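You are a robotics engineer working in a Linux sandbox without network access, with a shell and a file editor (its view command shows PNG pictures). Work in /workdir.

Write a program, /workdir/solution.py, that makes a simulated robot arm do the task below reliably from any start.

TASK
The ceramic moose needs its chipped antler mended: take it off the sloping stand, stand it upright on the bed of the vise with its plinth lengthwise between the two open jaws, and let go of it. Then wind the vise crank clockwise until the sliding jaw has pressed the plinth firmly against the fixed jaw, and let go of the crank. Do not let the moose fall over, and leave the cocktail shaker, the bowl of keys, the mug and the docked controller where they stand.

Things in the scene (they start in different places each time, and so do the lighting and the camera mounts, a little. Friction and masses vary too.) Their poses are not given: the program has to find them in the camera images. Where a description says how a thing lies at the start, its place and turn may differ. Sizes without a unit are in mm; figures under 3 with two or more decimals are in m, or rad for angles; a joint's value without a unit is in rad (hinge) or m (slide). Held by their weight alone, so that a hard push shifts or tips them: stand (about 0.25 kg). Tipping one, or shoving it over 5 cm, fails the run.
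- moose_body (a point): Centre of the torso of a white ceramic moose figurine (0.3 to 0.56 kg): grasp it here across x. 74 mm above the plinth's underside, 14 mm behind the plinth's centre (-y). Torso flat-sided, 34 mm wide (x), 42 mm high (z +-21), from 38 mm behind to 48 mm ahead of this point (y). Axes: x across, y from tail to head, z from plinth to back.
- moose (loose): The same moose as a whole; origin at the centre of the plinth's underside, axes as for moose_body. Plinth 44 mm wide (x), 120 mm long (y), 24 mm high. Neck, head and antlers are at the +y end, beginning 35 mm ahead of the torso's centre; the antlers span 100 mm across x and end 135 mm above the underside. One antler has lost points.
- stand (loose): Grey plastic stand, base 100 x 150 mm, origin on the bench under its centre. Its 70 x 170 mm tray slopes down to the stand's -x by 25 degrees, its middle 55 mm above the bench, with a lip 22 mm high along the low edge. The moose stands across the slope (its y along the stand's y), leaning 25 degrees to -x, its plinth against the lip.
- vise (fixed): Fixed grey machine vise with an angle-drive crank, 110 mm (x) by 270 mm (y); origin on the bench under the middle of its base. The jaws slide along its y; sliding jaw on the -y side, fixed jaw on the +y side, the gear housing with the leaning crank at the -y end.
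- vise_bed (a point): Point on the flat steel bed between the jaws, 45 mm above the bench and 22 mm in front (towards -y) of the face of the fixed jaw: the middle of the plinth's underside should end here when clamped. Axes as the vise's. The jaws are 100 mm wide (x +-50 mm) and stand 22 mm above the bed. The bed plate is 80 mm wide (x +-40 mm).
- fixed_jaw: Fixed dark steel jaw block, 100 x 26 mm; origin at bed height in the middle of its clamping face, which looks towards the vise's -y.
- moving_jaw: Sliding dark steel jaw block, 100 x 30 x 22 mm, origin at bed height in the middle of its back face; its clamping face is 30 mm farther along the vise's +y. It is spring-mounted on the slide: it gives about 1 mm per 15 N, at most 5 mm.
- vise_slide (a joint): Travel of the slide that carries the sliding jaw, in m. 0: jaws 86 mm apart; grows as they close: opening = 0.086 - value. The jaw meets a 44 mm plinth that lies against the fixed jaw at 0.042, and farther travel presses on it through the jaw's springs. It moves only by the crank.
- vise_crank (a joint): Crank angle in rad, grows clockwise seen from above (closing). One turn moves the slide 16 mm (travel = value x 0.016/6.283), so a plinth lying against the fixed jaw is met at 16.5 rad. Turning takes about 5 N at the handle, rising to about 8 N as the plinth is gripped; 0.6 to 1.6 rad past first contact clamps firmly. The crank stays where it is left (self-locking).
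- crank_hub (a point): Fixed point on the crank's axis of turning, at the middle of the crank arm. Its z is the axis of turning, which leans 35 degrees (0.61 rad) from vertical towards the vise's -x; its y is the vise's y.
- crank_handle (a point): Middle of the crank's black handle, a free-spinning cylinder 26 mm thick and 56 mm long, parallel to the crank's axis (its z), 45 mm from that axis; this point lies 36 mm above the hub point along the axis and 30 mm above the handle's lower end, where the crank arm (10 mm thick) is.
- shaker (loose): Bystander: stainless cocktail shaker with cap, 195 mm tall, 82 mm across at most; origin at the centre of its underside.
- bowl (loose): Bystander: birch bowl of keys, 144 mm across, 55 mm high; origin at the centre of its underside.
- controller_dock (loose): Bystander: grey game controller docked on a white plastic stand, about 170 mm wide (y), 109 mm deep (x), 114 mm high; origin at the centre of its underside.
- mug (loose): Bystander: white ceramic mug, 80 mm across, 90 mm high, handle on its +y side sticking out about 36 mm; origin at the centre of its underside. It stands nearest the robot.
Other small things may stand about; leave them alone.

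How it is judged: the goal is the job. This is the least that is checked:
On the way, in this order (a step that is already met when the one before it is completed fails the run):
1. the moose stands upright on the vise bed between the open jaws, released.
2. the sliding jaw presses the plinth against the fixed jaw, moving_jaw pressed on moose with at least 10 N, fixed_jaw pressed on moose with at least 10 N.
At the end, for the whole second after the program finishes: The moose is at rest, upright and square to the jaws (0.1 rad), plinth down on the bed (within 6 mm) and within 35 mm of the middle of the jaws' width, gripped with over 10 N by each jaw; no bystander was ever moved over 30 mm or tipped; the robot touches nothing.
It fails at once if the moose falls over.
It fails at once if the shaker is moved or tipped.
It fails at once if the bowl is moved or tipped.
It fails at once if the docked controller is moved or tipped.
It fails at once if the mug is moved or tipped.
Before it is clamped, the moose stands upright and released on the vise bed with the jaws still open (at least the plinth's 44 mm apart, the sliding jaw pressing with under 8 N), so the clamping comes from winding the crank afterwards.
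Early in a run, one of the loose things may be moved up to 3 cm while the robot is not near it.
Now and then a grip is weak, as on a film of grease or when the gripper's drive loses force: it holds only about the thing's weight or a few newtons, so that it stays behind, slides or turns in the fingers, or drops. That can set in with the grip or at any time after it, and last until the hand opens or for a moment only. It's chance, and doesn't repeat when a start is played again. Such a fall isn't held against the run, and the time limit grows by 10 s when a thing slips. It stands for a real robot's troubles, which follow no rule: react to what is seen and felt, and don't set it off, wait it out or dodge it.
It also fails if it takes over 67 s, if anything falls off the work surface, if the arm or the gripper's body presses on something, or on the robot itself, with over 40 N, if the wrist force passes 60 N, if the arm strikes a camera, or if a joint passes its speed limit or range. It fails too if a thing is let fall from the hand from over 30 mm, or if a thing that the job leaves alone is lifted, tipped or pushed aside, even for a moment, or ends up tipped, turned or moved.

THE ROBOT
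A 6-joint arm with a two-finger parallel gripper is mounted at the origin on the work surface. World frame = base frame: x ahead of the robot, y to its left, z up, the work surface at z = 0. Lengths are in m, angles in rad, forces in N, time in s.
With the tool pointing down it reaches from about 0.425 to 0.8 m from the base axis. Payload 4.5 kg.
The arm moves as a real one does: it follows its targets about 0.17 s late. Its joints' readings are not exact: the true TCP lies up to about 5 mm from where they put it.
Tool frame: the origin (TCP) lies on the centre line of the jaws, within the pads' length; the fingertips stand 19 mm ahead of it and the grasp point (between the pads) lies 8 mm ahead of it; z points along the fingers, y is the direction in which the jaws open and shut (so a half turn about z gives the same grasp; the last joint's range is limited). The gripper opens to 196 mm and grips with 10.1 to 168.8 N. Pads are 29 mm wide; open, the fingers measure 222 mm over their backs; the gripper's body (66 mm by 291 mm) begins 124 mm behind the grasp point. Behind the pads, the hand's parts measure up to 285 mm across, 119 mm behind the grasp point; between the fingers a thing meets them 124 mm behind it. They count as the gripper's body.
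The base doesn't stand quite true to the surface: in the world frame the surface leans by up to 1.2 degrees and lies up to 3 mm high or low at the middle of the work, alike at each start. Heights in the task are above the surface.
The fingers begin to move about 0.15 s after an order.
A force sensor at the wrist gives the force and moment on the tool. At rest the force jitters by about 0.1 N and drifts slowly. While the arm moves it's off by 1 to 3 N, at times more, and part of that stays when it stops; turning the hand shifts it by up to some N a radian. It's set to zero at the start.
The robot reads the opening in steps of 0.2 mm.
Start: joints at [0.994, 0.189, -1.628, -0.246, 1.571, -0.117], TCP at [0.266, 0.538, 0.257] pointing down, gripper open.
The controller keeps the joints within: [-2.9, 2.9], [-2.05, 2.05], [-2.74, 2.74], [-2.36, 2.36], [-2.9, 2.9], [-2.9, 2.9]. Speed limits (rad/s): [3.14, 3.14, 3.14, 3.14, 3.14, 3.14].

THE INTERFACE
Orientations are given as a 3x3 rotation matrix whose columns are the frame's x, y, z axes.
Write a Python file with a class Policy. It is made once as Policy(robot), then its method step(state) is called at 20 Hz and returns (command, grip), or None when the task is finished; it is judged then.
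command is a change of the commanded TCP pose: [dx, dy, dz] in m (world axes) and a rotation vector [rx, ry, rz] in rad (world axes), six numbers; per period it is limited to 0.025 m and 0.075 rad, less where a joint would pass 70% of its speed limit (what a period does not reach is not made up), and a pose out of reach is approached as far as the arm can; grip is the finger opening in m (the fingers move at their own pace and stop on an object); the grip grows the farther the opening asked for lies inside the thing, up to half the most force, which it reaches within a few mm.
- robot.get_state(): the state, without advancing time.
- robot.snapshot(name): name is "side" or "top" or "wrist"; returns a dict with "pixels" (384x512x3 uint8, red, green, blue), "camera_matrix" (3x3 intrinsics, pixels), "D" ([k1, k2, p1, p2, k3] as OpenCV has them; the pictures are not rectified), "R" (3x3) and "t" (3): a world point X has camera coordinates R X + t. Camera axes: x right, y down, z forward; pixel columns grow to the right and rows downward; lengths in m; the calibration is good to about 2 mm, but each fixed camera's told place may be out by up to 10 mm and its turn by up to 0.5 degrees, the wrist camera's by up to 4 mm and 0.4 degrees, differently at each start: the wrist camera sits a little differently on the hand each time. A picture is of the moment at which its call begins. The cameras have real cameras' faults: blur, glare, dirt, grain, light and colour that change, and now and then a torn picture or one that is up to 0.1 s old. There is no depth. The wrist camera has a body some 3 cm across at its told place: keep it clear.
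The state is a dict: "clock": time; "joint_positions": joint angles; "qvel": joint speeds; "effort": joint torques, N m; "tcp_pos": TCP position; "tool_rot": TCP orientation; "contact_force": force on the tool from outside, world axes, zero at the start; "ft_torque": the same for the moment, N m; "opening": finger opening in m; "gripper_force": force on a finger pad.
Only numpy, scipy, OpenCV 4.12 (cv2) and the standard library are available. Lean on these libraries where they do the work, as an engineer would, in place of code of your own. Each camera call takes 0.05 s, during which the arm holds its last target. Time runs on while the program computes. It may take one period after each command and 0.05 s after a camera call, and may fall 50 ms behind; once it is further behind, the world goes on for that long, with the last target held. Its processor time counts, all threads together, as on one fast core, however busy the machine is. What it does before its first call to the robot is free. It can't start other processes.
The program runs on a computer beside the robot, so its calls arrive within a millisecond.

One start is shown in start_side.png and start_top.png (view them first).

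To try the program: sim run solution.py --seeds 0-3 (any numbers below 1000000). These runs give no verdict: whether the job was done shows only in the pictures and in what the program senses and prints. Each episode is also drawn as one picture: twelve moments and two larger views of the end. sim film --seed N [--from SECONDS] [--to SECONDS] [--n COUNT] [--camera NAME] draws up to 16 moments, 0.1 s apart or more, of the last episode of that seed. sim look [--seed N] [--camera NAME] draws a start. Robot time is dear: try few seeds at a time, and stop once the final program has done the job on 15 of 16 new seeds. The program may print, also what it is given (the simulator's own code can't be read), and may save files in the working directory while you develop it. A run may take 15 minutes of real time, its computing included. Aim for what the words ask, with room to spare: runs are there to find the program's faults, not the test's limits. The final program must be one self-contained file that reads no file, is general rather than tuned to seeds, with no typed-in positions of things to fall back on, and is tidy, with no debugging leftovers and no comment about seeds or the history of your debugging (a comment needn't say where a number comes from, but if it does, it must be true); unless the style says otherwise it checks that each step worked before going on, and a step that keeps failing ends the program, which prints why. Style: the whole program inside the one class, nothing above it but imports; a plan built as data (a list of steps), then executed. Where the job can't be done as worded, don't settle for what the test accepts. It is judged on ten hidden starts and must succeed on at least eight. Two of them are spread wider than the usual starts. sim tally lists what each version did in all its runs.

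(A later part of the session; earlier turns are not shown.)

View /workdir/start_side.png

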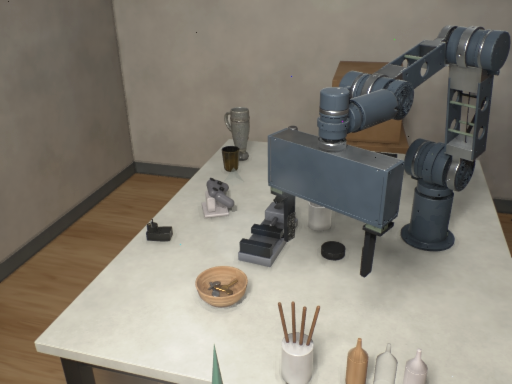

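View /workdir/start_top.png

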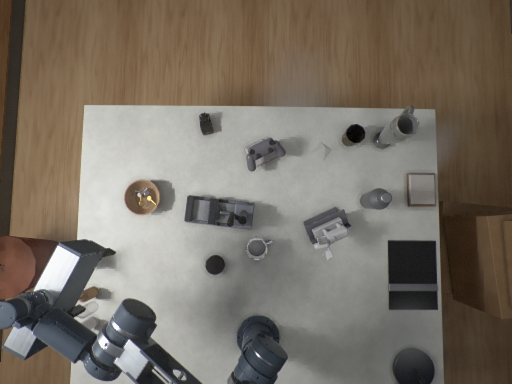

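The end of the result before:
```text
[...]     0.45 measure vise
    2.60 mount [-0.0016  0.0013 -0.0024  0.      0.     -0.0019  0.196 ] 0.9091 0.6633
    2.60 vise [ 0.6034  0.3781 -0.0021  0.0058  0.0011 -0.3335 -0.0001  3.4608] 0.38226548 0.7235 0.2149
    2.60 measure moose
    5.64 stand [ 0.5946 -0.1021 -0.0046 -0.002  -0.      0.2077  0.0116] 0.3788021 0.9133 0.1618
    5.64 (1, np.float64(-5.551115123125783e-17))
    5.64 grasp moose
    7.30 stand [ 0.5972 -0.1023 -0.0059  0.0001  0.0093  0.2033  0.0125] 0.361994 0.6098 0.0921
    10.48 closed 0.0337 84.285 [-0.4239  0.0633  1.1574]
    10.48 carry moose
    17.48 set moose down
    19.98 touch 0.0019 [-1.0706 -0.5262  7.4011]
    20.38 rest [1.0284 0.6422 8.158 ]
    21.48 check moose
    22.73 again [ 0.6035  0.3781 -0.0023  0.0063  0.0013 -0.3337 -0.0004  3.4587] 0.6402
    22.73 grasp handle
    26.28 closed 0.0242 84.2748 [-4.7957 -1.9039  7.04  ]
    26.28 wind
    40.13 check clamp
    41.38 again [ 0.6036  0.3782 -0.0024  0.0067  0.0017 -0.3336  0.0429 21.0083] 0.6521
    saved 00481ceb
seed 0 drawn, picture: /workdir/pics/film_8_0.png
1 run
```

View /workdir/pics/film_8_0.png

```bash
cd /workdir; cat > dev/show.py <<'E'
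import sys,pickle,numpy as np,cv2
np.set_printoptions(precision=2,suppress=True,linewidth=200)
d=pickle.load(open(f'data/r_{sys.argv[1]}.pkl','rb'))
ims=[]
for n,st,c,ph in d['shots'][1:]:
    im=c['pixels'][:,:,::-1].copy();cv2.putText(im,f"{st['clock']:.1f} {ph}",(5,375),0,.6,(0,0,255),2);ims.append(im)
while len(ims)%4: ims.append(ims[0]*0)
cv2.imwrite('m.png',np.vstack([np.hstack(ims[i:i+4]) for i in range(0,len(ims),4)]))
if len(sys.argv)>2:
  a,b,k=map(float,sys.argv[2:5])
  for st,T,g,ph,tr in [l for l in d['log'] if a<=l[0]['clock']<=b][::int(k)]:
    print('%.2f'%st['clock'],ph[:8],'z%.1f'%(1000*st['tcp_pos'][2]),'e',1000*(T[:3,3]-st['tcp_pos']),'F',st['contact_force'],'M',100*st['tool_rot'].T@st['ft_torque'],'g %.1f %.1f %.0f'%(1000*g,1000*st['opening'],st['gripper_force']),np.array(tr) if tr else '')
E
python3 dev/show.py 00481ceb 9.3 19.6 4; python3 dev/show.py 00481ceb 19.6 21 1;python3 dev/show.py 00481ceb 25 40 4
```

View /workdir/m.png

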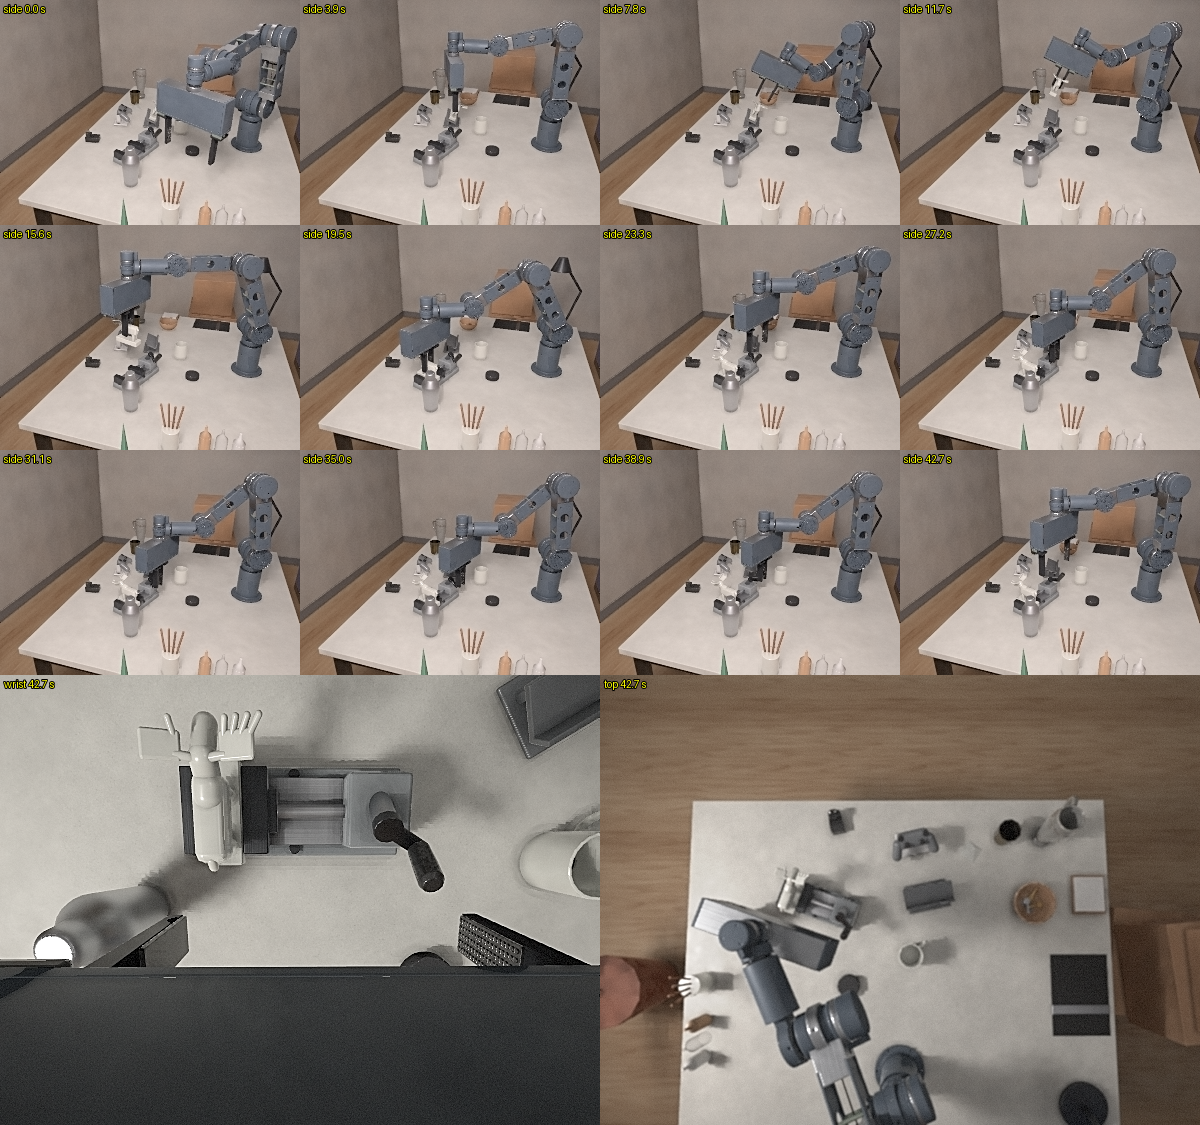

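```text
9.33 grasp mo z108.7 e [-0.23 -0.34 -0.58] F [-0.95  0.02 -0.15] M [113.38   2.    -0.54] g 42.4 52.4 0 
9.53 grasp mo z108.7 e [-0.21 -0.34 -0.53] F [-0.84 -0.1  -0.24] M [113.29   1.58  -0.98] g 37.6 43.1 0 
9.73 grasp mo z108.7 e [-0.21 -0.32 -0.53] F [-0.98 -0.02 -0.18] M [112.62   1.92  -0.75] g 32.8 38.3 0 
9.93 grasp mo z108.9 e [-0.36 -0.28 -0.71] F [-0.02 -0.08 -0.39] M [73.55 -9.55 -2.71] g 28.0 33.8 39 
10.13 grasp mo z108.9 e [-0.38 -0.29 -0.76] F [-0.76 -0.    0.89] M [79.    4.28 -3.76] g 26.0 33.7 84 
10.33 grasp mo z108.9 e [-0.37 -0.29 -0.76] F [-1.44  0.1   0.99] M [94.38  7.33 -5.47] g 26.0 33.7 84 
10.63 carry mo z108.9 e [-0.37 -0.29  2.18] F [-1.47 -0.02  1.16] M [95.45  6.48 -6.03] g 26.0 33.7 84 
10.83 carry mo z111.2 e [ 0.66 -0.52 22.38] F [-1.36 -0.2  -6.22] M [174.15   3.43  -0.46] g 26.0 33.7 84 
11.03 carry mo z132.7 e [ 0.32 -0.37 40.55] F [-0.61 -0.51 -5.24] M [166.17   1.52  -0.66] g 26.0 33.7 84 
11.23 carry mo z170.9 e [-0.24 -0.12 50.38] F [-1.23  0.82 -4.64] M [161.93   1.12  -0.75] g 26.0 33.7 84 
11.43 carry mo z217.6 e [-0.67  0.06 48.84] F [-0.59 -0.63 -5.34] M [157.48   1.84  -0.97] g 26.0 33.7 84 
11.63 carry mo z262.3 e [-0.68  0.06 36.13] F [-0.96 -0.57 -2.26] M [154.14   1.49  -0.48] g 26.0 33.7 84 
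11.83 carry mo z294.7 e [-0.37 -0.09 15.29] F [-1.23 -0.36 -2.95] M [150.64   2.36  -1.35] g 26.0 33.7 84 
12.13 carry mo z309.1 e [0.22 2.44 0.92] F [-0.87 -0.37 -4.28] M [160.33  -2.54  -1.11] g 26.0 33.7 84 
12.33 carry mo z309.8 e [0.59 7.87 0.16] F [-0.94 -0.03 -4.28] M [164.82  -2.79  -0.87] g 26.0 33.7 84 
12.53 carry mo z310.8 e [ 0.6  13.68 -0.77] F [-0.9   0.54 -3.89] M [158.26  -7.69  -0.7 ] g 26.0 33.7 84 
12.73 carry mo z310.7 e [ 0.98 19.05 -0.73] F [-1.01 -0.72 -3.85] M [154.72 -12.84  -0.91] g 26.0 33.7 84 
12.93 carry mo z310.1 e [ 1.77 23.77 -0.09] F [-0.64 -0.54 -4.85] M [154.94 -19.07  -0.85] g 26.0 33.7 84 
13.13 carry mo z311.4 e [ 1.87 28.07 -1.41] F [-0.55 -0.44 -3.63] M [142.76 -26.21  -1.24] g 26.0 33.7 84 
13.33 carry mo z311.4 e [ 2.11 31.59 -1.41] F [-0.24 -0.14 -4.05] M [134.27 -32.88  -0.96] g 26.0 33.7 84 
13.53 carry mo z311.4 e [ 2.24 34.28 -1.42] F [-0.48  1.08 -4.74] M [121.16 -39.55  -1.02] g 26.0 33.7 84 
13.73 carry mo z311.4 e [ 2.31 36.06 -1.45] F [-0.45  0.2  -3.75] M [107.31 -45.17  -0.84] g 26.0 33.7 84 
13.93 carry mo z311.5 e [ 2.32 36.87 -1.49] F [-0.62 -0.59 -3.9 ] M [ 92.92 -47.91  -0.74] g 26.0 33.7 84 
14.13 carry mo z311.6 e [ 2.27 36.7  -1.55] F [ 0.19  0.1  -4.02] M [ 77.37 -47.8   -0.44] g 26.0 33.7 84 
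14.33 carry mo z311.6 e [ 2.19 35.58 -1.61] F [ 0.69 -0.08 -3.27] M [ 61.7  -45.29  -0.4 ] g 26.0 33.7 84 
14.53 carry mo z311.7 e [ 1.94 34.01 -1.7 ] F [ 1.15  0.15 -3.58] M [ 48.74 -40.54   0.25] g 26.0 33.7 84 
14.73 carry mo z311.7 e [ 1.77 31.06 -1.71] F [ 0.69 -0.81 -3.62] M [ 35.71 -33.73   1.01] g 26.0 33.7 84 
14.93 carry mo z311.7 e [ 1.54 27.33 -1.7 ] F [ 0.95 -0.74 -4.16] M [ 25.92 -26.     0.61] g 26.0 33.7 84 
15.13 carry mo z311.7 e [ 1.28 22.87 -1.66] F [-0.17 -0.37 -4.08] M [ 17.21 -20.04   1.38] g 26.0 33.7 84 
15.33 carry mo z311.6 e [ 0.96 17.83 -1.64] F [ 0.6  -0.48 -4.68] M [ 11.74 -11.65   1.51] g 26.0 33.7 84 
15.53 carry mo z311.6 e [ 0.61 12.3  -1.61] F [ 0.87 -1.17 -4.18] M [ 6.22 -5.68  1.63] g 26.0 33.7 84 
15.73 carry mo z311.5 e [ 0.24  6.44 -1.5 ] F [ 1.86 -0.76 -3.64] M [ 4.7  -0.74  1.8 ] g 26.0 33.7 84 
15.93 carry mo z310.9 e [-0.1   1.18 -3.81] F [ 1.16 -0.67 -4.14] M [3.38 0.66 1.7 ] g 26.0 33.7 84 
16.13 carry mo z307.2 e [ -0.53  -0.25 -22.51] F [ 1.18 -1.16 -2.41] M [-1.   3.2  1.5] g 26.0 33.7 84 
16.33 carry mo z285.4 e [ -0.61  -0.42 -38.83] F [ 1.32 -1.29 -2.75] M [-2.21  1.94  1.19] g 26.0 33.7 84 
16.53 carry mo z248.6 e [ -0.76  -0.48 -44.92] F [ 0.72 -0.62 -3.07] M [-1.44  2.8   1.58] g 26.0 33.7 84 
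16.73 carry mo z206.7 e [ -0.59  -0.42 -38.03] F [ 1.18 -0.42 -4.13] M [-1.91  3.48  1.92] g 26.0 33.7 84 
16.93 carry mo z171.7 e [ -0.19  -0.24 -20.2 ] F [ 1.64 -1.88 -5.47] M [-2.26  2.91  1.89] g 26.0 33.7 84 
17.13 carry mo z154.2 e [ 0.   -0.15 -3.39] F [ 0.93 -1.14 -4.65] M [-2.95  1.63  1.84] g 26.0 33.7 84 
17.33 carry mo z152.0 e [-0.42 -0.38 -1.23] F [ 1.03 -1.3  -4.13] M [-1.99  2.73  1.46] g 26.0 33.7 84 
17.63 set moos z151.5 e [-0.28 -0.38 -3.11] F [ 0.92 -1.38 -4.28] M [-4.23  1.89  1.55] g 26.0 33.7 84 
17.83 set moos z149.0 e [-0.26 -0.39 -5.39] F [ 0.95 -0.99 -3.84] M [-2.38  1.81  1.37] g 26.0 33.7 84 
18.03 set moos z144.2 e [-0.17 -0.36 -5.45] F [ 1.09 -1.27 -3.71] M [-0.98  4.04  1.79] g 26.0 33.7 84 
18.23 set moos z139.5 e [-0.19 -0.37 -5.5 ] F [ 0.72 -1.75 -4.13] M [-2.54  1.96  1.53] g 26.0 33.7 84 
18.43 set moos z134.7 e [-0.19 -0.37 -5.52] F [ 0.78 -1.36 -3.66] M [-2.86  2.83  1.53] g 26.0 33.7 84 
18.63 set moos z129.9 e [-0.2  -0.37 -5.52] F [ 0.93 -1.   -4.23] M [-1.61  2.24  1.94] g 26.0 33.7 84 
18.83 set moos z125.1 e [-0.2  -0.38 -5.54] F [ 0.87 -0.73 -3.92] M [-1.71  2.42  2.05] g 26.0 33.7 84 
19.03 set moos z120.4 e [-0.17 -0.36 -3.2 ] F [ 1.03 -1.34 -4.19] M [-1.98  3.06  2.04] g 26.0 33.7 84 
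19.23 set moos z117.9 e [-0.2  -0.37 -2.31] F [ 0.89 -0.94 -3.78] M [-1.28  2.92  1.46] g 26.0 33.7 84 
19.43 set moos z116.2 e [-0.22 -0.38 -2.25] F [ 0.93 -1.12 -4.  ] M [-2.11  2.42  1.2 ] g 26.0 33.7 84 
19.63 set moos z114.6 e [-0.2  -0.38 -2.22] F [ 1.18 -0.84 -3.81] M [-0.79  3.48  1.85] g 26.0 33.7 84 
19.68 set moos z114.2 e [-0.2  -0.38 -2.22] F [ 1.03 -0.93 -3.88] M [-0.99  3.34  1.03] g 26.0 33.7 84 
19.73 set moos z113.8 e [-0.2  -0.37 -2.21] F [ 1.06 -1.09 -3.62] M [-1.75  2.88  1.66] g 26.0 33.7 84 
19.78 set moos z113.4 e [-0.2  -0.38 -2.21] F [ 1.26 -1.08 -3.77] M [-1.33  3.64  1.81] g 26.0 33.7 84 
19.83 set moos z113.0 e [-0.19 -0.38 -2.2 ] F [ 0.99 -1.2  -3.98] M [-1.62  3.42  1.79] g 26.0 33.7 84 
19.88 set moos z112.7 e [-0.28 -0.4  -2.32] F [ 0.15 -1.93 -0.62] M [-18.24 -25.72  -0.39] g 26.0 33.7 84 
19.93 set moos z112.7 e [-0.52 -0.57 -2.72] F [ 0.4  -1.47  0.39] M [-11.96 -26.74  -1.16] g 26.0 33.7 84 
19.98 set moos z112.6 e [-0.73 -0.69  0.  ] F [-0.08 -1.99  3.14] M [-21.25 -46.11  -2.96] g 26.0 33.7 84 
20.03 set moos z112.6 e [-0.93 -0.82  0.02] F [-0.21 -2.09  5.4 ] M [-26.41 -61.95  -4.55] g 26.0 33.7 84 
20.08 set moos z112.6 e [-0.97 -0.86  0.02] F [-0.21 -1.81  5.04] M [-22.03 -56.87  -3.56] g 26.0 33.7 84 
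20.13 set moos z112.6 e [-0.93 -0.84  0.04] F [ 1.65 -1.19  6.49] M [ 25.54 -11.2    3.98] g 26.0 33.7 84 
20.18 set moos z112.6 e [-0.88 -0.82  0.02] F [ 2.35 -0.47  5.21] M [47.02  2.51  6.07] g 26.0 33.7 84 
20.23 set moos z112.6 e [-0.77 -0.78  0.02] F [ 2.03 -0.71  4.71] M [41.21  1.17  5.7 ] g 26.0 33.7 84 
20.28 set moos z112.6 e [-0.63 -0.72  0.03] F [ 2.   -0.83  4.68] M [41.38  1.73  5.92] g 26.0 33.7 84 
20.33 set moos z112.6 e [-0.47 -0.64  0.03] F [ 2.09 -0.72  4.32] M [40.43  2.26  5.58] g 26.0 33.7 84 
20.38 set moos z112.6 e [-0.32 -0.57  0.04] F [ 2.02 -0.82  3.9 ] M [37.56  1.66  5.56] g 66.0 33.7 84 
20.43 set moos z112.6 e [-0.2  -0.51  0.03] F [ 2.06 -0.87  3.4 ] M [35.73  2.76  5.22] g 66.0 33.7 84 
20.48 set moos z112.6 e [-0.11 -0.47  0.03] F [ 1.96 -0.86  2.87] M [34.33  1.72  4.99] g 66.0 33.7 84 
20.53 set moos z112.6 e [-0.03 -0.44  0.03] F [ 2.03 -0.87  2.39] M [31.82  1.96  5.02] g 66.0 33.7 84 
20.58 set moos z112.5 e [ 0.16 -0.34  0.19] F [ 0.86 -0.99 -0.23] M [-1.28 -0.48  1.51] g 66.0 38.5 0 
20.63 set moos z112.4 e [ 0.24 -0.3   0.25] F [ 1.15 -1.17 -0.18] M [-1.59  4.18  1.46] g 66.0 47.4 0 
20.68 set moos z112.4 e [ 0.23 -0.3   0.25] F [ 1.3  -1.34 -0.02] M [-2.89  6.31  1.62] g 66.0 57.5 0 
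20.73 set moos z112.4 e [ 0.23 -0.31  1.63] F [ 1.2  -1.14 -0.02] M [-3.24  6.13  1.36] g 66.0 63.0 0 
20.88 set moos z112.7 e [ 0.17 -0.32  5.56] F [ 1.19 -1.28  0.02] M [-2.08  5.97  1.89] g 66.0 65.9 0 
20.93 set moos z112.9 e [ 0.23 -0.31 12.13] F [ 1.09 -1.34 -0.76] M [-2.37  4.89  1.23] g 66.0 65.9 0 
20.98 set moos z113.7 e [ 0.39 -0.28 20.19] F [ 1.04 -1.6  -1.4 ] M [-3.09  5.12  0.94] g 66.0 66.1 0 
25.03 grasp ha z121.8 e [-0.25 -0.32 -0.57] F [ 0.87 -1.11  0.11] M [-1.41  3.    1.42] g 36.4 46.4 0 
25.23 grasp ha z121.7 e [-0.23 -0.33 -0.54] F [ 0.88 -1.31  0.08] M [-2.    3.8   1.23] g 31.6 37.1 0 
25.43 grasp ha z121.7 e [-0.21 -0.34 -0.53] F [ 0.84 -1.18  0.17] M [-1.71  3.23  0.94] g 26.8 32.2 0 
25.63 grasp ha z121.7 e [-0.2  -0.35 -0.51] F [ 0.34 -2.15  0.41] M [-29.24   0.93   1.69] g 22.0 27.4 1 
25.83 grasp ha z121.6 e [-0.25 -0.16 -0.38] F [-3.7  -4.92  5.62] M [-129.75  -74.27    1.53] g 18.0 24.2 84 
26.03 grasp ha z121.6 e [-0.3  -0.3  -0.37] F [-3.65 -3.45  6.41] M [-90.52 -83.97  -1.47] g 18.0 24.2 84 
26.23 grasp ha z121.5 e [-0.34 -0.41 -0.34] F [-3.92 -3.23  7.08] M [-85.06 -91.45  -0.94] g 18.0 24.2 84 
26.43 wind z121.5 e [0.82 1.39 0.43] F [-4.04 -3.01  7.41] M [-83.23 -94.29  -0.75] g 18.0 24.2 84 [ 0.01 -1.95 -2.89  8.21  0.07 -0.02  0.33 44.98]
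26.63 wind z121.9 e [3.64 4.83 1.75] F [-4.78 -4.36  3.67] M [-123.88 -102.46    0.77] g 18.0 24.2 84 [ 0.14 -0.36 -5.1   5.29  0.1  -0.04  0.6  44.98]
26.83 wind z123.2 e [7.   6.8  3.64] F [-4.19 -4.89  1.07] M [-119.82  -77.83   -0.  ] g 18.0 24.2 84 [ 0.35 -0.32 -5.71  2.74  0.12 -0.04  0.74 44.97]
27.03 wind z126.1 e [10.95  6.56  6.4 ] F [-4.28 -3.73 -0.08] M [ -91.78 -106.89   -3.33] g 18.0 24.2 84 [ 0.63  0.04 -5.35  2.05  0.13 -0.05  0.82 44.97]
27.23 wind z131.1 e [12.77  3.17  8.34] F [-3.48 -2.01 -3.28] M [ -51.58 -104.18   -5.9 ] g 18.0 24.2 84 [ 0.93  1.11 -5.43 -0.69  0.11 -0.03  0.84 44.98]
27.43 wind z138.3 e [12.41 -1.5   8.6 ] F [  1.71  -4.3  -10.38] M [-46.56  36.56 -13.33] g 18.0 24.2 84 [ 1.23 -1.26 -5.11 -9.74  0.12 -0.04  0.55 44.97]
27.63 wind z146.2 e [10.63 -5.79  7.86] F [  1.89  -3.71 -11.78] M [-38.16  42.09 -13.56] g 18.0 24.2 84 [  1.53  -2.17  -5.28 -10.88   0.12  -0.1    0.11  44.96]
27.83 wind z153.8 e [ 8.06 -9.46  6.67] F [-1.06 -3.06 -9.8 ] M [-60.25 -39.72  -8.6 ] g 18.0 24.2 84 [ 1.83 -4.4  -5.54 -7.54  0.09 -0.25 -0.26 44.93]
28.03 wind z160.0 e [  5.07 -13.22   5.95] F [-8.38 -0.84 -0.71] M [ -82.78 -255.99    2.51] g 18.0 24.2 84 [ 2.13 -6.53 -4.91  4.29 -0.03 -0.49 -0.2  44.88]
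28.23 wind z165.7 e [  1.31 -15.29   3.78] F [-3.22  1.56 -5.  ] M [  42.15 -130.34   -7.42] g 18.0 24.2 84 [ 2.43 -4.45 -5.26 -1.58 -0.17 -0.64 -0.18 44.84]
28.43 wind z169.8 e [ -2.66 -15.39   0.81] F [ 0.04  1.76 -8.08] M [ 93.15 -49.12 -12.26] g 18.0 24.2 84 [ 2.73 -4.68 -4.56 -5.84 -0.33 -0.73 -0.38 44.8 ]
28.63 wind z171.6 e [ -6.05 -13.78  -2.1 ] F [ 3.7   2.91 -5.6 ] M [146.45  22.24 -17.52] g 18.0 24.2 84 [ 3.03 -1.73 -4.86 -5.58 -0.44 -0.76 -0.62 44.78]
28.83 wind z170.9 e [ -9.   -11.63  -4.58] F [ 2.8   2.76 -1.4 ] M [153.92   3.39 -18.76] g 18.0 24.2 84 [ 3.33 -1.28 -4.1  -1.67 -0.5  -0.75 -0.74 44.76]
29.03 wind z168.0 e [-11.3   -8.52  -6.61] F [1.83 3.09 4.34] M [134.29 -16.57 -18.67] g 18.0 24.2 84 [ 3.63 -0.29 -4.75  3.63 -0.52 -0.74 -0.67 44.76]
29.23 wind z163.2 e [-12.65  -4.67  -8.12] F [1.62 1.19 5.7 ] M [112.2  -14.36 -19.51] g 18.0 24.2 84 [ 3.93  0.46 -3.97  4.51 -0.51 -0.76 -0.47 44.76]
29.43 wind z157.0 e [-12.92  -0.36  -9.11] F [2.46 1.03 5.97] M [103.21  15.38 -20.11] g 18.0 24.2 84 [ 4.23 -0.45 -4.75  4.25 -0.51 -0.75 -0.29 44.76]
29.63 wind z149.9 e [-12.36   4.31  -9.6 ] F [2.56 1.79 4.93] M [119.22  20.98 -20.12] g 18.0 24.2 84 [ 4.53 -2.66 -3.84  3.48 -0.55 -0.62 -0.14 44.73]
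29.83 wind z142.5 e [-10.77   8.71  -9.22] F [ 0.67 -1.01  8.31] M [ 21.92  -7.66 -17.03] g 18.0 24.2 84 [ 4.83 -0.54 -4.49  6.76 -0.56 -0.56  0.09 44.72]
30.03 wind z135.7 e [-8.07 12.59 -8.34] F [ 4.46 -4.49  1.61] M [-14.58 107.27 -12.69] g 18.0 24.2 84 [ 5.13  0.11 -4.99 -1.42 -0.56 -0.57  0.28 44.73]
30.23 wind z128.7 e [-3.91 14.18 -5.83] F [-0.77 -5.86  2.92] M [-110.5    -2.49   -8.76] g 18.0 24.2 84 [ 5.43  2.67 -4.54  2.23 -0.6  -0.63  0.32 44.74]
30.43 wind z123.4 e [ 0.18 14.06 -3.09] F [ 2.11 -6.15  1.97] M [-78.58  71.46  -6.18] g 18.0 24.2 84 [ 5.73 -0.82 -5.46 -0.16 -0.64 -0.66  0.37 44.75]
30.63 wind z120.8 e [ 3.81 13.6  -0.65] F [ 1.38 -6.47  0.32] M [-103.23   77.38   -3.4 ] g 18.0 24.2 84 [ 6.03 -0.92 -5.21 -1.17 -0.59 -0.64  0.34 44.74]
30.83 wind z120.4 e [ 6.93 11.85  1.71] F [ 1.09 -6.1  -1.35] M [-124.92   39.57   -0.74] g 18.0 24.2 84 [ 6.33 -1.16 -4.56 -2.33 -0.56 -0.64  0.28 44.73]
31.03 wind z122.2 e [9.53 9.29 3.96] F [-0.33 -6.63 -1.59] M [-138.06   20.34    0.95] g 18.0 24.2 84 [ 6.63 -1.82 -5.34 -1.85 -0.5  -0.66  0.2  44.72]
31.23 wind z126.0 e [11.38  5.84  6.01] F [-1.2  -6.05 -0.82] M [-154.74  -14.22    2.6 ] g 18.0 24.2 84 [ 6.93 -2.82 -4.62 -0.64 -0.41 -0.72  0.17 44.7 ]
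31.43 wind z131.5 e [12.36  1.72  7.64] F [-3.1  -6.55 -0.55] M [-156.54  -52.92    3.42] g 18.0 24.2 84 [ 7.23 -4.27 -5.21  0.51 -0.32 -0.83  0.18 44.67]
31.63 wind z137.9 e [12.69 -2.97  8.79] F [-2.48 -5.26 -3.71] M [-139.65  -44.04   -0.09] g 18.0 24.2 84 [ 7.53 -3.68 -5.01 -2.17 -0.24 -1.01  0.12 44.63]
31.83 wind z145.5 e [11.38 -7.54  8.52] F [ 1.43 -0.22 -9.68] M [ 27.06   1.06 -12.12] g 18.0 24.2 84 [ 7.83  1.08 -5.36 -8.27 -0.23 -1.06 -0.1  44.62]
32.03 wind z153.8 e [  8.14 -10.78   6.54] F [  4.58   2.34 -10.21] M [136.21  57.99 -19.87] g 18.0 24.2 84 [ 8.13  3.03 -5.08 -9.94 -0.21 -0.96 -0.52 44.64]
32.23 wind z160.5 e [  4.59 -13.44   5.23] F [-3.13  3.6   0.18] M [  91.88 -149.17   -8.76] g 18.0 24.2 84 [ 8.43  0.14 -5.34  2.99 -0.19 -0.92 -0.51 44.65]
32.43 wind z166.1 e [  0.87 -15.06   3.2 ] F [-1.19  3.33 -0.3 ] M [119.12 -99.83 -11.22] g 18.0 24.2 84 [ 8.73 -0.16 -4.63  1.49 -0.19 -0.91 -0.42 44.65]
32.63 wind z169.9 e [ -2.96 -15.28   0.62] F [ 0.94  2.95 -2.63] M [125.7  -58.45 -13.33] g 18.0 24.2 84 [ 9.03 -0.99 -4.53 -1.64 -0.23 -0.94 -0.44 44.64]
32.83 wind z171.5 e [ -6.22 -13.49  -1.97] F [2.91 2.99 0.09] M [151.51   7.64 -17.88] g 18.0 24.2 84 [ 9.33  0.78 -4.5  -0.47 -0.23 -0.94 -0.47 44.64]
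33.03 wind z170.7 e [ -8.96 -11.18  -4.23] F [2.48 3.01 2.4 ] M [144.05   0.49 -18.55] g 18.0 24.2 84 [ 9.63  0.39 -4.65  1.67 -0.21 -0.94 -0.45 44.65]
33.23 wind z167.6 e [-11.02  -8.1   -6.1 ] F [2.53 2.32 5.16] M [124.79  -4.58 -19.49] g 18.0 24.2 84 [ 9.93  0.88 -4.94  3.78 -0.18 -0.96 -0.32 44.65]
33.43 wind z162.7 e [-12.18  -4.31  -7.56] F [2.23 1.78 5.51] M [119.65   6.67 -21.12] g 18.0 24.2 84 [10.23 -0.09 -4.65  4.13 -0.18 -0.96 -0.16 44.65]
33.63 wind z156.3 e [-12.27  -0.11  -8.43] F [3.25 1.37 4.92] M [107.18  26.71 -20.51] g 18.0 24.2 84 [10.53 -1.18 -4.9   3.02 -0.19 -0.93 -0.01 44.65]
33.83 wind z149.1 e [-11.56   4.35  -8.77] F [3.74 1.84 5.65] M [133.67  32.21 -21.85] g 18.0 24.2 84 [10.83 -3.05 -5.1   3.44 -0.23 -0.79  0.13 44.62]
34.03 wind z141.7 e [-9.86  8.52 -8.38] F [ 2.17 -0.67  7.42] M [ 63.88  33.2  -19.2 ] g 18.0 24.2 84 [11.13 -1.61 -4.9   5.29 -0.23 -0.71  0.31 44.6 ]
34.23 wind z135.1 e [-7.23 12.34 -7.7 ] F [ 7.1  -3.77 -0.12] M [ 27.51 170.87 -14.36] g 18.0 24.2 84 [11.43 -1.83 -5.14 -4.14 -0.21 -0.66  0.37 44.59]
34.43 wind z128.5 e [-3.42 14.52 -5.57] F [-0.34 -5.45  3.51] M [-89.55  16.39 -10.88] g 18.0 24.2 84 [11.73  1.84 -4.64  2.56 -0.21 -0.66  0.34 44.59]
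34.63 wind z123.4 e [ 0.6  14.65 -2.73] F [-0.43 -4.91  4.08] M [-87.57  14.81  -8.46] g 18.0 24.2 84 [12.03 -0.06 -4.62  3.17 -0.27 -0.7   0.49 44.61]
34.83 wind z120.8 e [ 4.28 13.87 -0.15] F [ 0.2  -5.32  0.98] M [-112.46   24.81   -4.59] g 18.0 24.2 84 [12.33 -0.27 -4.34  0.21 -0.25 -0.69  0.54 44.6 ]
35.03 wind z120.5 e [ 7.32 11.88  2.11] F [-0.34 -5.67 -4.11] M [-116.28   -1.63   -2.1 ] g 18.0 24.2 84 [12.63  1.57 -4.92 -3.74 -0.31 -0.69  0.45 44.61]
35.23 wind z122.5 e [9.79 9.08 4.1 ] F [-0.03 -5.15 -6.02] M [-96.27  -3.03  -2.37] g 18.0 24.2 84 [12.93  1.17 -5.03 -5.38 -0.35 -0.68  0.25 44.62]
35.43 wind z126.7 e [11.31  5.46  5.63] F [-0.31 -4.54 -7.82] M [-66.99 -14.78  -5.08] g 18.0 24.2 84 [13.23  0.99 -5.72 -6.6  -0.4  -0.65  0.01 44.63]
35.63 wind z132.5 e [11.76  1.37  6.62] F [-0.2  -2.66 -7.55] M [-42.92 -34.1   -5.86] g 18.0 24.2 84 [13.53  0.9  -5.03 -6.09 -0.41 -0.63 -0.23 44.64]
35.83 wind z139.4 e [11.4 -3.   7.2] F [-1.63 -3.84 -5.98] M [-98.26 -42.47  -2.49] g 18.0 24.2 84 [13.83 -2.15 -5.36 -4.24 -0.38 -0.72 -0.46 44.62]
36.03 wind z146.9 e [ 9.78 -7.07  7.01] F [-2.79 -1.71 -4.  ] M [-44.42 -99.56  -3.75] g 18.0 24.2 84 [14.13 -2.01 -4.92 -1.6  -0.37 -0.8  -0.56 44.6 ]
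36.23 wind z154.4 e [  7.27 -10.59   6.15] F [-3.3   0.74 -3.45] M [  23.68 -128.57   -5.68] g 18.0 24.2 84 [14.43 -1.57 -5.54 -0.42 -0.39 -0.87 -0.61 44.59]
36.43 wind z160.6 e [  4.13 -13.85   5.33] F [-6.55  2.98  2.5 ] M [  41.77 -228.77   -2.03] g 18.0 24.2 84 [14.73 -1.97 -5.31  6.63 -0.43 -0.95 -0.34 44.57]
36.63 wind z166.2 e [  0.37 -15.34   3.15] F [-0.66  3.76 -0.92] M [119.95 -90.09 -11.07] g 18.0 24.2 84 [15.03  0.1  -5.12  0.78 -0.44 -0.96 -0.23 44.57]
36.83 wind z170.1 e [ -3.44 -15.15   0.39] F [ 2.2   3.1  -2.89] M [138.24 -17.12 -13.86] g 18.0 24.2 84 [15.33 -0.14 -4.75 -2.5  -0.47 -0.97 -0.31 44.56]
37.03 wind z171.6 e [ -6.53 -13.28  -2.25] F [ 5.2   2.   -1.57] M [152.97  60.25 -18.88] g 18.0 24.2 84 [15.63  1.78 -4.26 -3.25 -0.43 -0.97 -0.43 44.57]
37.23 wind z170.6 e [ -9.31 -11.13  -4.6 ] F [3.92 2.37 0.59] M [144.67  36.06 -18.54] g 18.0 24.2 84 [15.93  0.62 -4.57 -0.72 -0.4  -0.97 -0.49 44.58]
37.43 wind z167.5 e [-11.32  -7.98  -6.5 ] F [3.2  1.58 4.31] M [117.66  23.31 -18.65] g 18.0 24.2 84 [16.23  1.28 -4.65  2.58 -0.36 -0.99 -0.44 44.58]
37.63 wind z162.4 e [-12.39  -4.15  -7.89] F [2.17 0.76 5.5 ] M [ 97.05  18.23 -18.48] g 18.0 24.2 84 [16.53  0.75 -4.15  3.97 -0.33 -1.02 -0.29 44.59]
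37.83 wind z156.1 e [-12.57   0.05  -8.85] F [3.58 1.13 5.22] M [104.49  55.74 -19.75] g 18.0 24.2 84 [16.83 -0.89 -5.29  3.04 -0.33 -1.01 -0.16 44.59]
38.03 wind z149.0 e [-11.31   4.18  -8.75] F [3.62 1.32 6.16] M [113.99  68.48 -19.99] g 18.0 24.2 84 [17.11 -2.48 -5.35  3.83 -0.36 -0.9  -0.   44.57]
38.23 wind z142.3 e [-8.49  6.35 -7.19] F [ 4.06 -1.42  7.62] M [ 60.14  83.28 -17.44] g 18.0 24.2 84 [17.33 -1.62 -6.72  4.29 -0.36 -0.83  0.16 44.55]
38.43 wind z137.2 e [-5.82  6.67 -5.41] F [ 5.58 -3.35  5.31] M [ 24.23 135.06 -15.57] g 18.0 24.2 84 [17.49 -1.85 -7.03  1.22 -0.34 -0.76  0.31 44.54]
38.63 wind z134.0 e [-3.69  5.92 -4.26] F [ 8.61 -4.39 -0.  ] M [  7.03 229.9  -14.45] g 18.0 24.2 84 [17.58 -2.62 -6.34 -4.97 -0.28 -0.64  0.11 44.51]
38.83 wind z131.7 e [-1.89  3.63 -2.45] F [ 3.08 -5.81  4.99] M [-79.27 101.32 -11.43] g 18.0 24.2 84 
39.03 wind z131.1 e [-1.26  2.59 -1.76] F [ 1.87 -6.21  5.95] M [-100.08   66.71  -10.23] g 18.0 24.2 84 
39.23 wind z131.0 e [-1.2   2.48 -1.69] F [ 1.52 -6.03  6.12] M [-103.29   62.72  -10.82] g 60.0 24.2 84 
39.43 wind z130.0 e [-0.17  1.15 -0.69] F [ 1.12 -1.13  0.24] M [1.39 4.03 1.29] g 60.0 48.3 0 
39.63 wind z129.5 e [ 0.26  0.27 11.49] F [ 1.32 -0.97  0.15] M [0.87 4.77 1.03] g 60.0 59.8 0 
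39.83 wind z141.7 e [ 0.62  0.05 37.96] F [ 1.13 -1.36 -1.78] M [-0.21  4.95  1.74] g 60.0 60.0 0
```

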